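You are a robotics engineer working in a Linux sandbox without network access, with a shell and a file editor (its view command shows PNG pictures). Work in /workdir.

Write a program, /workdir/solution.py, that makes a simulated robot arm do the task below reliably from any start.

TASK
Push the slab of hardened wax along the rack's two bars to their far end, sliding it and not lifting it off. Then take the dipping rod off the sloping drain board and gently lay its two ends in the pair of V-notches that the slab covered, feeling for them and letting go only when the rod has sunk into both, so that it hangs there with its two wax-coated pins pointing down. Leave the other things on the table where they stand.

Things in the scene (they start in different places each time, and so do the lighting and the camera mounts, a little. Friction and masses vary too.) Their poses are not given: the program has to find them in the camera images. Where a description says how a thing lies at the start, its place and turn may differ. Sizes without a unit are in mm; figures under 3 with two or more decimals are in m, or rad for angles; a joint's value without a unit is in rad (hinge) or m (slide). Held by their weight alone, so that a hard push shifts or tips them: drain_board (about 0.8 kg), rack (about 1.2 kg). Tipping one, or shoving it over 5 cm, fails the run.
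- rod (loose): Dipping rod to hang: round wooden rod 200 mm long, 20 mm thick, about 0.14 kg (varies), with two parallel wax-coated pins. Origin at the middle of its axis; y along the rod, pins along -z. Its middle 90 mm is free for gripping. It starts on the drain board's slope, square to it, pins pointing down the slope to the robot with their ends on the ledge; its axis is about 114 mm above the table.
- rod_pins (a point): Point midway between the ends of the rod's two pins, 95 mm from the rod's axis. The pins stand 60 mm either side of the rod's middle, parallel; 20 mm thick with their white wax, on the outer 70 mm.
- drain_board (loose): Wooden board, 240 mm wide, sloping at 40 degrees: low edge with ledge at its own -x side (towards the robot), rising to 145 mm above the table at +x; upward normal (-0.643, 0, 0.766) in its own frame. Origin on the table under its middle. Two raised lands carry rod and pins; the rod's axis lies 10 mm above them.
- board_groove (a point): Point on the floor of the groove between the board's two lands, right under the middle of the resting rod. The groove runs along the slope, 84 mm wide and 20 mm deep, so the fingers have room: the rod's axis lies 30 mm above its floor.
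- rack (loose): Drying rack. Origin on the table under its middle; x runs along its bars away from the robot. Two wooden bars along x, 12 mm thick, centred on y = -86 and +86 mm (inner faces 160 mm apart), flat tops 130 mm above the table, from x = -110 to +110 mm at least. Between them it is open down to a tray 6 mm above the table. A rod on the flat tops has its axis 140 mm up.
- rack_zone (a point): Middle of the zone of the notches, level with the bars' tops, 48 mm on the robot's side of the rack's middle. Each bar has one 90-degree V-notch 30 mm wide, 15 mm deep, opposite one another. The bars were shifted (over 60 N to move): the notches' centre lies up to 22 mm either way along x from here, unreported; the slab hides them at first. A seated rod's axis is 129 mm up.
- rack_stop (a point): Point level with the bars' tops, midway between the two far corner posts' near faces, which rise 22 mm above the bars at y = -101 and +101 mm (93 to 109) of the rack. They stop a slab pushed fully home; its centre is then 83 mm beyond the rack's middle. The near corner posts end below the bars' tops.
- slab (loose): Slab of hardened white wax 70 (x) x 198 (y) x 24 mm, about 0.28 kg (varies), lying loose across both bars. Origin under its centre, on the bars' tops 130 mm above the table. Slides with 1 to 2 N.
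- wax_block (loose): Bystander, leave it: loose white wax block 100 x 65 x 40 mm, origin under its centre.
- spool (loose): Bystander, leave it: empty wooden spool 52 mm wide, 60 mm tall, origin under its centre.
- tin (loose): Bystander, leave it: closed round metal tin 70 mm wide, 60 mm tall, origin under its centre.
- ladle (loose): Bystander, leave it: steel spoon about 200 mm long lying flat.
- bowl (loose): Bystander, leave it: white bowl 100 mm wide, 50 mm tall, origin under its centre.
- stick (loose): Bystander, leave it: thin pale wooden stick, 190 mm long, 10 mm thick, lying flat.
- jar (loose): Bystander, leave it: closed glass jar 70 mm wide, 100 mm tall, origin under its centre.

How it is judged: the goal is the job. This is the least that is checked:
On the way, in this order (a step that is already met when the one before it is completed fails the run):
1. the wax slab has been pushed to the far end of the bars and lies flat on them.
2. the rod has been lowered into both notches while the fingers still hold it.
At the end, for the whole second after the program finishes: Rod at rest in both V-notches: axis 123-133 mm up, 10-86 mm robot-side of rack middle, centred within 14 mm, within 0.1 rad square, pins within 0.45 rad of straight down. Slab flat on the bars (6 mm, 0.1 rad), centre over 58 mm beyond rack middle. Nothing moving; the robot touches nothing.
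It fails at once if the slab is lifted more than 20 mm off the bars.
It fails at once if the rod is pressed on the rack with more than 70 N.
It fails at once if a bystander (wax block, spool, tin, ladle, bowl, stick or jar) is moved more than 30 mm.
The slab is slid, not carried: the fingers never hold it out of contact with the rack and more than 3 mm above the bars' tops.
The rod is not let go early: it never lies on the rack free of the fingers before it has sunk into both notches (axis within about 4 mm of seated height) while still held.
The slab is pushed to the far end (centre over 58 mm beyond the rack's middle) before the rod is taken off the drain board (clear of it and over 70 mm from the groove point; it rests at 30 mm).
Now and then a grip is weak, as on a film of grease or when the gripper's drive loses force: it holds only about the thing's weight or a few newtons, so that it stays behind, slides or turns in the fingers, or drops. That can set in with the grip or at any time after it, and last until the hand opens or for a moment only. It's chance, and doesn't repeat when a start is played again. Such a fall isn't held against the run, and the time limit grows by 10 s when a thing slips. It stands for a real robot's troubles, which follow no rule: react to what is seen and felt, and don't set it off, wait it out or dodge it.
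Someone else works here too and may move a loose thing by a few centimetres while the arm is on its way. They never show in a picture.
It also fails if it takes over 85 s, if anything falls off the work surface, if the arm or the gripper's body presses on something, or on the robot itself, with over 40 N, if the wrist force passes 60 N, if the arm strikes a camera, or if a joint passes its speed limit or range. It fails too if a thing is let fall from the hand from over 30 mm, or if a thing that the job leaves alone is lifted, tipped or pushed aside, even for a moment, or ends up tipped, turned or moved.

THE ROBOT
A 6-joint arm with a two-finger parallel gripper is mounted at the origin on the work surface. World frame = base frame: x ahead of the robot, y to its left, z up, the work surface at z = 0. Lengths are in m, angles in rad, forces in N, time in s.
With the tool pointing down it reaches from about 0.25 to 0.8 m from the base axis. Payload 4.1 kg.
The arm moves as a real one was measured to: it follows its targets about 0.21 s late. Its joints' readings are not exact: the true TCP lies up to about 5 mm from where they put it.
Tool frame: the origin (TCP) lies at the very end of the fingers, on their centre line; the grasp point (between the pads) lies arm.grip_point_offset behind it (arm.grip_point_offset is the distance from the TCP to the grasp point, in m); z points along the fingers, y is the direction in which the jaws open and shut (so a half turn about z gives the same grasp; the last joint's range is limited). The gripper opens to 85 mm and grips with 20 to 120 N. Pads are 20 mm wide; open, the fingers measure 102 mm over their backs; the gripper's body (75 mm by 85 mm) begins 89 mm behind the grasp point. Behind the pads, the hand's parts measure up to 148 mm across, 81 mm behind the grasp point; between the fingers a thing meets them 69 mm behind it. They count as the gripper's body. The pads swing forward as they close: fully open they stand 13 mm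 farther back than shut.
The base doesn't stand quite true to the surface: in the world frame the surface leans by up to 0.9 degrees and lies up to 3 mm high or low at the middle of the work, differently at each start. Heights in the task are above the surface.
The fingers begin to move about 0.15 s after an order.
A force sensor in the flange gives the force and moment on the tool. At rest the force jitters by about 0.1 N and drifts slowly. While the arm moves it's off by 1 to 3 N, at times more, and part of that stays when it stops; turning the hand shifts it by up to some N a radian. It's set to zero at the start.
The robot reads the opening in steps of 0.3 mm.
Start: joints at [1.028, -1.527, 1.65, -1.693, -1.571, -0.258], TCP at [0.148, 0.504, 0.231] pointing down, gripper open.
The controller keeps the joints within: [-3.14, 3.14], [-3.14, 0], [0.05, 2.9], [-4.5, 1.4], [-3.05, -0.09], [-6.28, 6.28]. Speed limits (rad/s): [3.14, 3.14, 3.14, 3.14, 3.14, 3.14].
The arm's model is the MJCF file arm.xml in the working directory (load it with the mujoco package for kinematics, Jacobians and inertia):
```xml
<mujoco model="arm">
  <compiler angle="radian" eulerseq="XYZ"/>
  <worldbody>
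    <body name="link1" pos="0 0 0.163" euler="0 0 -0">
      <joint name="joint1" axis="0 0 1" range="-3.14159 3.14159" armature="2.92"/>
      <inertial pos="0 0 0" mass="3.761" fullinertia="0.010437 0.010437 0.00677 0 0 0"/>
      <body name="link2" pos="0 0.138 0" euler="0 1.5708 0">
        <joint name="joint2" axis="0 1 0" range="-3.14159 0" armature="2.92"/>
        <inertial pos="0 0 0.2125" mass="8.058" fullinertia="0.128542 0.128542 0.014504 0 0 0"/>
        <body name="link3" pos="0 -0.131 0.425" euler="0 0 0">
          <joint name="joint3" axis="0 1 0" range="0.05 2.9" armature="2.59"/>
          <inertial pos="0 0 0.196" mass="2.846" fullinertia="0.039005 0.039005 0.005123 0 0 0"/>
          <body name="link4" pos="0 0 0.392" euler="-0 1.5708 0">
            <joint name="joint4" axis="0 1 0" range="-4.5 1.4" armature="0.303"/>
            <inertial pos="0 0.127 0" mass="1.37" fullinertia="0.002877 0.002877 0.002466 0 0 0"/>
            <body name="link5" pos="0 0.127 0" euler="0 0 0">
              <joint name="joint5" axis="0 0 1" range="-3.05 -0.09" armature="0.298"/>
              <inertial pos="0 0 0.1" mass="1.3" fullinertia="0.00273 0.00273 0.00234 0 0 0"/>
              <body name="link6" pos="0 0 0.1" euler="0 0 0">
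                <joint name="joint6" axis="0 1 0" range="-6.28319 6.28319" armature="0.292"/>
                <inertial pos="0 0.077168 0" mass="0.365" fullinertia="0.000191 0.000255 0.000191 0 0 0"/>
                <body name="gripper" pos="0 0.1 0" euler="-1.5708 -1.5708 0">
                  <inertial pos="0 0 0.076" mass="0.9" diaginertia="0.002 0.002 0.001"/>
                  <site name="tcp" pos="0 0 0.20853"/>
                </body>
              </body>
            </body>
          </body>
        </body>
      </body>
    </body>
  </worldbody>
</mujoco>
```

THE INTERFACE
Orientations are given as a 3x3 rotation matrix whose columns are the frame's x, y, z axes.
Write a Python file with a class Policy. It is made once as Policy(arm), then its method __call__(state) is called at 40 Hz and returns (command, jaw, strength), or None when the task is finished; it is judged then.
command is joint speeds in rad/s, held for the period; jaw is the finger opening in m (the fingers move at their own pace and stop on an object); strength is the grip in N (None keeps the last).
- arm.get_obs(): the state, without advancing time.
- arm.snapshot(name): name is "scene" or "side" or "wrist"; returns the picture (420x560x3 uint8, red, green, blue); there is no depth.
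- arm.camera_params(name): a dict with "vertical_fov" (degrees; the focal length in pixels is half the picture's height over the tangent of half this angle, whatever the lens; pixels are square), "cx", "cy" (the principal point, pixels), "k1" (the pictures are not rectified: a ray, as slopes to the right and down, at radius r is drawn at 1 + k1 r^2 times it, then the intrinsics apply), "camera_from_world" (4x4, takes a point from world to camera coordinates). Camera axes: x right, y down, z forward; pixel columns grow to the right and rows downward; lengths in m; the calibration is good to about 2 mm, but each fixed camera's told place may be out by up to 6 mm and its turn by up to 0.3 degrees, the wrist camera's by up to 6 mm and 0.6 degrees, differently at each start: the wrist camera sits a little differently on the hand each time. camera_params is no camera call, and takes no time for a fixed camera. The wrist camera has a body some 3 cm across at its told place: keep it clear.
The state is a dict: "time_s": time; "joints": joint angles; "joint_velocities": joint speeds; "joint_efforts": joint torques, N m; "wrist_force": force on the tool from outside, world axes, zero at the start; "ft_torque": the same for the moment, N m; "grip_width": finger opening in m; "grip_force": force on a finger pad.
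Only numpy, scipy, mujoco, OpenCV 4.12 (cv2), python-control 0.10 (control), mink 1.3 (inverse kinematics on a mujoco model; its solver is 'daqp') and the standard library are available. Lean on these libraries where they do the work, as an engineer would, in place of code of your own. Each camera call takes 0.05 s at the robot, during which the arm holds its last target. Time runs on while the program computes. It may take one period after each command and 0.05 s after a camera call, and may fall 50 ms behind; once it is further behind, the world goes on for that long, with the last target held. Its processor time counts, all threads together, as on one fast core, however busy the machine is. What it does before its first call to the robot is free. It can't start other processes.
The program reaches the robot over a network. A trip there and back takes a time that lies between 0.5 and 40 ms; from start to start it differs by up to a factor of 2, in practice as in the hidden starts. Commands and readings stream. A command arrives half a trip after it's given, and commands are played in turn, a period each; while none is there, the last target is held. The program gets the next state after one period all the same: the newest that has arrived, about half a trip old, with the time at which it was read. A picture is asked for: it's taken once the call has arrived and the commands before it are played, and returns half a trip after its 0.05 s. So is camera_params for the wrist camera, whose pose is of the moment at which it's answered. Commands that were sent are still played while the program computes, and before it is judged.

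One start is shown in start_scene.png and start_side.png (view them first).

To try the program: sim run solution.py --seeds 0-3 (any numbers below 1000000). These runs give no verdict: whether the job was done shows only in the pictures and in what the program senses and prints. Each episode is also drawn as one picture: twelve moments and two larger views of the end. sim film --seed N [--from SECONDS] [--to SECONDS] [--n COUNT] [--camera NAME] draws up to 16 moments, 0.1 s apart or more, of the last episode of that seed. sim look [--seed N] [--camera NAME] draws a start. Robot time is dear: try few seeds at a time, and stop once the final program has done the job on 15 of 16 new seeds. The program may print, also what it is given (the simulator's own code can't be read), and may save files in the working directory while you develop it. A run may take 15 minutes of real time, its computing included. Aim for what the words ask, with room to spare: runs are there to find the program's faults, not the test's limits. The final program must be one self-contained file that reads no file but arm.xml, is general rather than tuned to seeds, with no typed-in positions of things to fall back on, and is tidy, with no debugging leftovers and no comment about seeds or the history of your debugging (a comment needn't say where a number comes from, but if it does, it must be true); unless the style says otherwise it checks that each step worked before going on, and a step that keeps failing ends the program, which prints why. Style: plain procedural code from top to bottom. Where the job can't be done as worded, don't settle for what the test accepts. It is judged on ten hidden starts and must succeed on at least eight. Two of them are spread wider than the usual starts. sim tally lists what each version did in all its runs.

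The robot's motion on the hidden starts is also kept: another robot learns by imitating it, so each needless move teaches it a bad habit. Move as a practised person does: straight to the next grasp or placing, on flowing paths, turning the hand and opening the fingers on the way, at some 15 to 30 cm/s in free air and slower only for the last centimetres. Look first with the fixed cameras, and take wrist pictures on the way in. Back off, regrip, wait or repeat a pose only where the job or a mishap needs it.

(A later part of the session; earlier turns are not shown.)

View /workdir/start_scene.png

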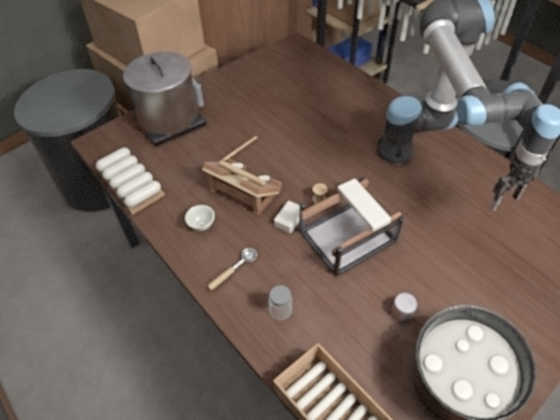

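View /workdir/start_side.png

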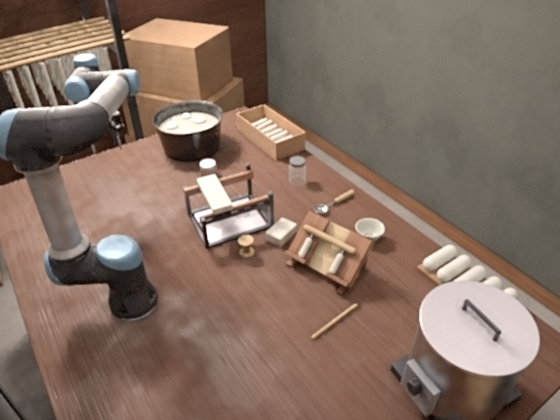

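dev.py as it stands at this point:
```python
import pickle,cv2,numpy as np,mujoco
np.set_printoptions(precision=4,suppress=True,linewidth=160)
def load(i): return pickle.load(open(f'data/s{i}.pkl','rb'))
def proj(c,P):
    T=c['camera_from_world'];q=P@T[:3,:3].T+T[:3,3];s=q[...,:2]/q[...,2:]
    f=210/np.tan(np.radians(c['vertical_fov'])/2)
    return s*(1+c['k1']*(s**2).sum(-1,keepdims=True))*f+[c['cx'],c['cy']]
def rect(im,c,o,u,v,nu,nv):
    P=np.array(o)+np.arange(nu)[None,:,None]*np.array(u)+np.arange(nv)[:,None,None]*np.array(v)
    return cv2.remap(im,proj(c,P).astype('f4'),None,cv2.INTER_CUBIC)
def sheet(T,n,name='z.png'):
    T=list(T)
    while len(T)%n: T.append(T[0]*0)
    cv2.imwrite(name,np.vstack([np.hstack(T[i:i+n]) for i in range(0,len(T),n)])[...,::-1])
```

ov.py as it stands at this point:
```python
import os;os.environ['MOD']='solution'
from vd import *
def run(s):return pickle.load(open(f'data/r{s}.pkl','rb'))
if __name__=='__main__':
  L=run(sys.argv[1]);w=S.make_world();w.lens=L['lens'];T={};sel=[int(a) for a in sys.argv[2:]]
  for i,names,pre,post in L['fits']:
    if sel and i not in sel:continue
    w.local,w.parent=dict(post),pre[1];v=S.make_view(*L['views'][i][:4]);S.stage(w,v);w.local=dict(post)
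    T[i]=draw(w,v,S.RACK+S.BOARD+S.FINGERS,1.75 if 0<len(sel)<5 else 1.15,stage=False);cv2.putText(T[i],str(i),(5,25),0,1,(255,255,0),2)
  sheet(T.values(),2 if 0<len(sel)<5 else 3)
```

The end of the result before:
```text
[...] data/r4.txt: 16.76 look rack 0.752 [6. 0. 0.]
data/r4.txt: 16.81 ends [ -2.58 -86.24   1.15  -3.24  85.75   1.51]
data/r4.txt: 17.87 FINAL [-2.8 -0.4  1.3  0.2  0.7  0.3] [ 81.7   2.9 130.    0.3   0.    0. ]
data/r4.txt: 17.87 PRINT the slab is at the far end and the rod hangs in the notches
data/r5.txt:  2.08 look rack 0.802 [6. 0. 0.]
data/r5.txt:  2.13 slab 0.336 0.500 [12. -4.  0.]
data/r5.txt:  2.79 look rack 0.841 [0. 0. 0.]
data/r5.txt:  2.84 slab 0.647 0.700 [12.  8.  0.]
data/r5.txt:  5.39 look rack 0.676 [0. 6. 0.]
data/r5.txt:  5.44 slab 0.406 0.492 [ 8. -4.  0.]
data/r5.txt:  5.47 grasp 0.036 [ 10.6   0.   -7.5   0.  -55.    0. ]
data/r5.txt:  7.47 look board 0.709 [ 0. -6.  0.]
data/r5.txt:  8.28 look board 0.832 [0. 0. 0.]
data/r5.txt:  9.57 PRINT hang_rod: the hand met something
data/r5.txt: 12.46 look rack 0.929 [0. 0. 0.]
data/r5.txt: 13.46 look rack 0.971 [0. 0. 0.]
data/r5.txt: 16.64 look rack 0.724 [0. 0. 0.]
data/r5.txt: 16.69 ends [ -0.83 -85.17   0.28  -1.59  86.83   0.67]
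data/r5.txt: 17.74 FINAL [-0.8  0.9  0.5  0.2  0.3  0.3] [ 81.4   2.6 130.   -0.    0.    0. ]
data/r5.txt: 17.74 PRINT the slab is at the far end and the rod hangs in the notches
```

View /workdir/pics/film_25_0.png

```bash
cd /workdir; cat > st.py <<'E'
from dev import *
import sys
L=pickle.load(open(f'data/r{sys.argv[1]}.pkl','rb'));a,b=map(float,sys.argv[2:4]);k=int(sys.argv[4]) if len(sys.argv)>4 else 1
for s,t,j in L['st'][::k]:
  if a<s['time_s']<b:print(f"{s['time_s']:.2f}",(t[:3]*1e3).round(1),s['wrist_force'].round(1),round(s['grip_width']*1e3,1),round(s['grip_force'],1))
E
python st.py 0 10.55 11.1; echo; python st.py 5 9.0 9.6; echo; python st.py 0 5.5 6.6 3; grep fit data/r4.txt | cut -c1-170; python ov.py 0 5 9 11 12
```

View /workdir/z.png

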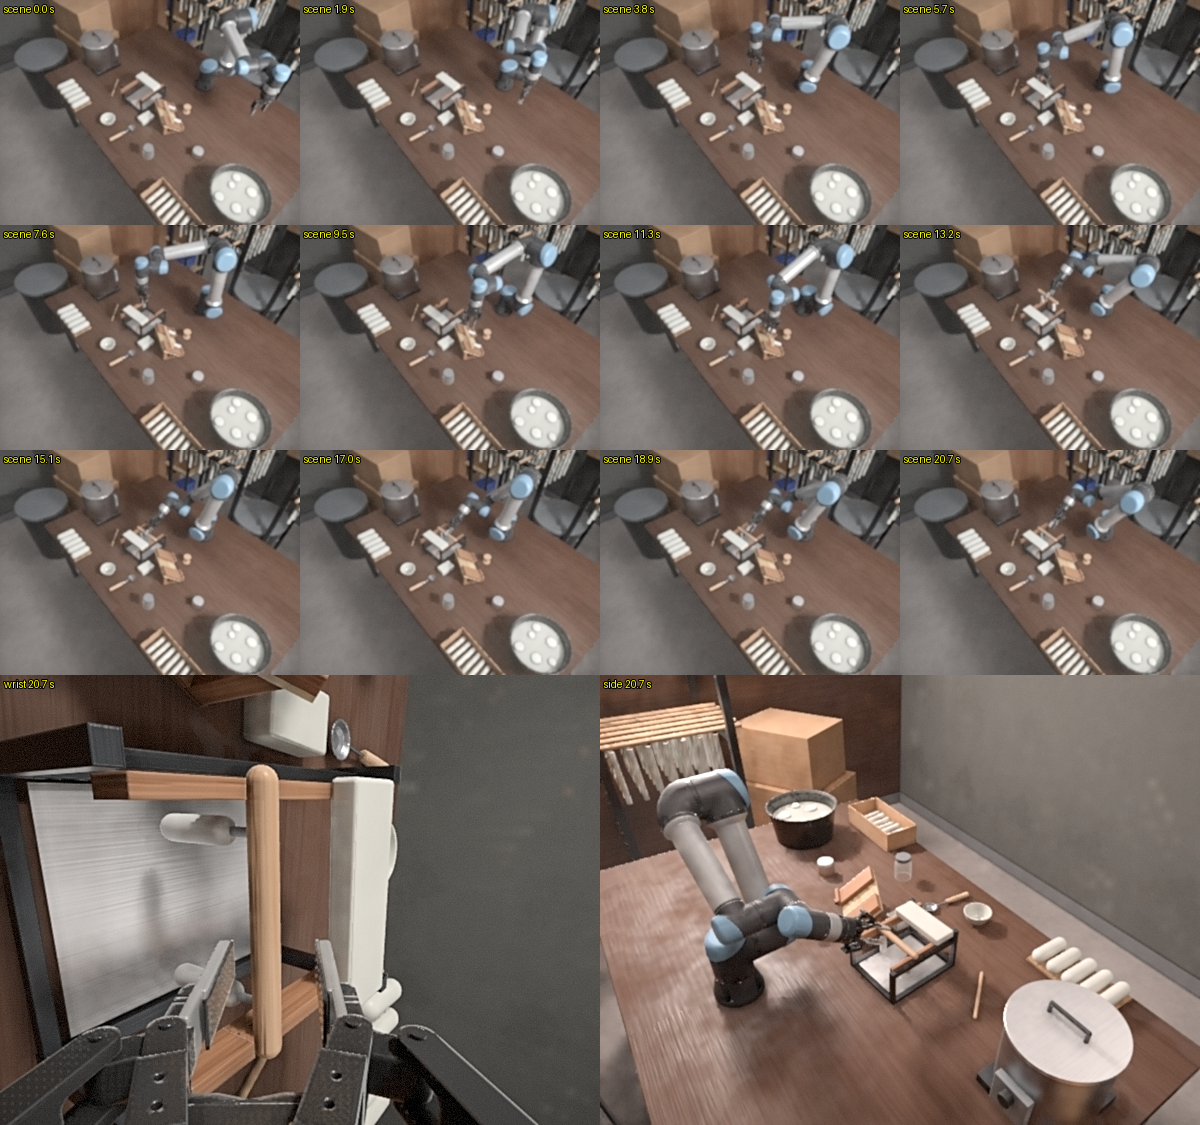

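```text
10.56 [487.9  87.4 114.1] [ 0.6 -0.   0.1] 34.6 0.0
10.58 [487.9  87.4 114.1] [ 0.7 -0.2  0.1] 31.2 0.0
10.61 [487.9  87.4 114.1] [ 0.8 -0.3 -0. ] 27.5 0.0
10.63 [487.9  87.4 114.1] [ 1.  -0.4  0.3] 23.7 0.0
10.66 [487.9  87.4 114.1] [ 1.  -0.5  0.8] 20.0 0.4
10.68 [487.9  87.4 114.2] [-4.5  0.3 10.9] 18.3 21.9
10.71 [487.9  87.4 114.3] [-5.1  0.1 10.3] 18.3 21.8
10.73 [487.9  87.4 114.6] [-5.3  0.1 11.2] 18.3 22.2
10.76 [487.9  87.4 115.1] [-5.6 -0.1 12.2] 18.0 24.0
10.78 [487.9  87.4 115.1] [-5.7 -0.1 12.6] 18.0 25.3
10.81 [487.9  87.4 115.2] [-5.9  0.1 12.8] 18.0 26.8
10.83 [487.9  87.4 115.5] [-5.6  0.  11.9] 17.6 28.3
10.86 [487.9  87.4 116. ] [-4.7  0.1 10.1] 17.6 29.8
10.88 [488.   87.4 116.8] [-3.9  0.2  8.5] 17.6 31.3
10.91 [488.   87.4 118.1] [-2.7  0.1  6.5] 17.3 32.8
10.93 [488.   87.4 119.8] [-2. -0.  4.] 17.3 34.4
10.96 [488.   87.4 121.9] [-0.3  0.2  0.9] 17.3 36.0
10.98 [488.   87.4 124.5] [ 1.2 -0.1 -1.1] 16.9 37.8
11.01 [488.   87.4 127.5] [ 0.9 -0.1 -1.9] 16.9 39.1
11.03 [488.   87.4 131. ] [ 0.8 -0.4 -2. ] 16.6 40.6
11.06 [488.   87.4 134.9] [ 1.  -0.3 -2.1] 16.6 42.0
11.08 [488.   87.4 139.2] [ 0.7 -0.5 -2.8] 16.6 43.5

9.03 [ 553.2 -237.1  112.7] [-0.3  0.   0.1] 30.2 0.0
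9.05 [ 553.2 -237.1  112.7] [-0.2 -0.   0. ] 26.4 0.0
9.07 [ 553.2 -237.1  112.7] [-0.2 -0.   0.1] 22.7 0.0
9.10 [ 553.2 -237.1  112.8] [-8.   2.7 11.1] 19.0 10.5
9.12 [ 553.2 -237.1  112.9] [-3.7  2.3  8.6] 18.0 22.9
9.15 [ 553.2 -237.1  113.2] [-4.8  2.6  9.1] 18.0 23.0
9.18 [ 553.2 -237.1  113.7] [-5.   3.   9.8] 18.0 23.9
9.20 [ 553.2 -237.1  114.6] [-5.3  3.  10.4] 17.6 25.5
9.22 [ 553.2 -237.1  115.8] [-5.5  3.2 10.2] 17.6 26.9
9.25 [ 553.2 -237.1  117.4] [-5.1  2.8  9.3] 17.3 28.4
9.28 [ 553.2 -237.1  119.4] [-4.2  2.   6.8] 17.3 29.8
9.30 [ 553.2 -237.1  121.9] [-2.6  1.1  2.5] 17.3 31.4
9.32 [ 553.2 -237.1  124.8] [ 0.4  0.3 -0.7] 16.9 33.1
9.35 [ 553.2 -237.1  128.2] [ 0.4  0.2 -1.3] 16.9 34.8
9.38 [ 553.2 -237.1  132. ] [ 0.1  0.2 -1.8] 16.6 36.2
9.40 [ 553.2 -237.1  136.2] [ 0.1  0.2 -2.3] 16.6 37.6
9.43 [ 553.2 -237.1  140.8] [-0.4  0.2 -2.3] 16.6 39.1
9.45 [ 553.2 -237.1  145.8] [-0.4  0.1 -2.5] 16.3 40.6
9.47 [ 553.2 -237.1  151.1] [-0.6 -0.3 -2.3] 16.3 42.1
9.50 [ 553.2 -237.1  156.7] [-0.2 -0.6 -2.6] 16.3 43.6
9.53 [ 553.2 -237.1  162.6] [-0.2 -0.4 -2.7] 15.9 45.0
9.55 [ 553.2 -237.1  168.7] [-0.2  0.  -2.8] 15.9 46.5
9.57 [ 553.2 -237.1  167.4] [-0.4 -0.3 -2.5] 15.6 48.0

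5.57 [ 483.4 -202.   131. ] [-7.4 -6.8 -0.2] 85.1 0.2
5.64 [ 491.5 -201.3  131. ] [-7.6 -6.3 -0.4] 85.1 0.3
5.72 [ 497.9 -200.8  131. ] [-6.6 -6.8  0.4] 85.1 0.3
5.79 [ 502.8 -200.4  131. ] [-6.9 -6.9  0.9] 85.1 0.4
5.87 [ 506.1 -200.1  131. ] [-6.9 -6.7  1. ] 85.1 0.4
5.94 [ 508.  -199.9  131. ] [-6.7 -6.4  0.7] 85.1 0.4
6.02 [ 508.7 -199.9  131. ] [-7.3 -5.9  0.8] 85.1 0.4
6.09 [ 508.8 -199.9  131. ] [-6.9 -6.   0.4] 85.1 0.4
6.17 [ 508.8 -199.9  131. ] [-7.5 -6.2  1. ] 85.1 0.4
6.24 [ 508.7 -199.9  131. ] [-7.5 -6.2  0.6] 85.1 0.4
6.32 [ 507.2 -200.   131.1] [-7.4 -6.4  0.7] 85.1 0.4
6.39 [ 504.1 -200.3  133.6] [-6.7 -6.5  0.2] 85.1 0.2
6.47 [ 500.4 -200.6  140.7] [-6.5 -6.1 -0.2] 85.1 0.0
6.54 [ 497.8 -200.8  152.6] [-6.5 -6.4 -0.8] 85.1 0.0
  0.06 fit 0 wrist {'left': 0.56, 'right': 0.53} hand [0. 0. 0.]
  0.17 fit 1 scene {'rack': 0.94, 'bars': 0.61, 'slab': 0.67} rack[ 484.3 -255.7    1.    -7.6] bars[19.4] slab[-52.3  -0.8 130.   -0.2] hand [0. 0. 0.]
  0.17 fit 2 side {'rack': 0.89, 'bars': 0.78, 'slab': 0.73} rack[ 484.4 -254.6    1.6   -7.6] bars[20.9] slab[-50.2  -0.1 130.   -0.4] hand [0. 0. 0.]
  0.17 fit 1 scene {'board': 0.8, 'pins': 0.97, 'rod': 0.38} board[520.6 288.9   0.9 -19.6] rod[ -0.1   0.8 114.    0.   50.    0. ] hand [0. 0. 0.]
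  0.17 fit 2 side {'board': 0.76, 'pins': 0.59, 'rod': 0.69} board[520.5 288.5   0.8 -19.5] rod[ -0.1   1.6 113.9   0.   50.    0. ] hand [0. 0. 0.]
  3.51 fit 3 wrist {'rack': 0.76, 'bars': 0.9} rack[ 488.  -256.7    1.5   -7.7] bars[22.7] hand [-0.  -0.  -0.1]
  3.53 fit 3 wrist {'slab': 0.92} slab[-49.2   1.7 130.   -0.6] hand [-0.  -0.  -0.1]
  4.24 fit 4 wrist {'rack': 0.74, 'bars': 0.88} rack[ 488.5 -256.9    0.9   -7.8] bars[22.5] hand [-0.  -0.1 -0.2]
  4.27 fit 4 wrist {'slab': 0.94} slab[-49.3   2.  130.   -0.7] hand [-0.  -0.1 -0.2]
  6.82 fit 5 wrist {'rack': 0.97, 'bars': 0.93} rack[ 487.6 -256.5    0.7   -7.9] bars[21.4] hand [-0.  -0.1 -0.2]
  6.84 fit 5 wrist {'slab': 0.86} slab[ 82.3   2.5 130.    0.4] hand [-0.  -0.1 -0.2]
  9.03 fit 6 wrist {'board': 0.85, 'pins': 0.93, 'rod': 0.65} board[528.1 285.5  -0.7 -19.8] rod[ -0.1   3.7 113.9  -0.   49.9   0.2] hand [-0.  -0.1 -0.3]
  9.05 fit 6 wrist {'rod': 0.65, 'pins': 0.93} rod[ -0.2   3.7 113.8  -0.1  49.9   0.1] hand [-0.  -0.1 -0.3]
  9.82 fit 7 wrist {'board': 0.84, 'pins': 0.94, 'rod': 0.77} board[527.5 284.2  -0.6 -19.6] rod[ -0.1   3.9 113.8  -0.1  49.9   0.1] hand [-0.1 -0.1 -0.3]
  9.85 fit 7 wrist {'rod': 0.77, 'pins': 0.94} rod[ -0.1   3.9 113.8  -0.   49.9   0.1] hand [-0.1 -0.1 -0.3]
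 13.16 fit 8 wrist {'rack': 0.95, 'bars': 0.72, 'slab': 0.82} rack[ 488.3 -257.2    1.    -7.9] bars[21.3] slab[ 81.9   2.4 130.    0.4] hand [ 0.2 -0.3 -0.3]
 13.18 fit 8 wrist {'rod': 0.88, 'pins': 0.8} rod[   0.    -0.1  -12.2   89.9  -55.  -180. ] hand [ 0.2 -0.3 -0.3]
 14.18 fit 9 wrist {'rack': 0.95, 'bars': 1.0, 'slab': 0.87} rack[ 488.1 -255.5    1.3   -7.9] bars[21.2] slab[ 81.6   2.8 130.    0.4] hand [ 0.2 -0.3 -0.3]
 14.21 fit 9 wrist {'rod': 0.65, 'pins': 0.86} rod[   0.    -0.3  -12.2   89.9  -54.8 -179.9] hand [ 0.2 -0.3 -0.2]
 16.78 fit 10 wrist {'rack': 0.77, 'bars': 0.78, 'slab': 0.75} rack[ 490.3 -255.6    1.1   -8. ] bars[21.1] slab[ 81.7   2.9 130.    0.3] hand [ 0.2 -0.3 -0.3]
 16.81 fit 10 wrist {'rod': 0.96, 'pins': 0.73} rod[   0.1   -0.   -12.2   90.   -55.3 -179.9] hand [ 0.2 -0.3 -0.3]
 17.87 fit 11 wrist {'rod': 0.96, 'pins': 0.8} rod[-50.8  -0.4 130.3   0.2   0.7   0.3] hand [ 0.2 -0.3 -0.3]
```

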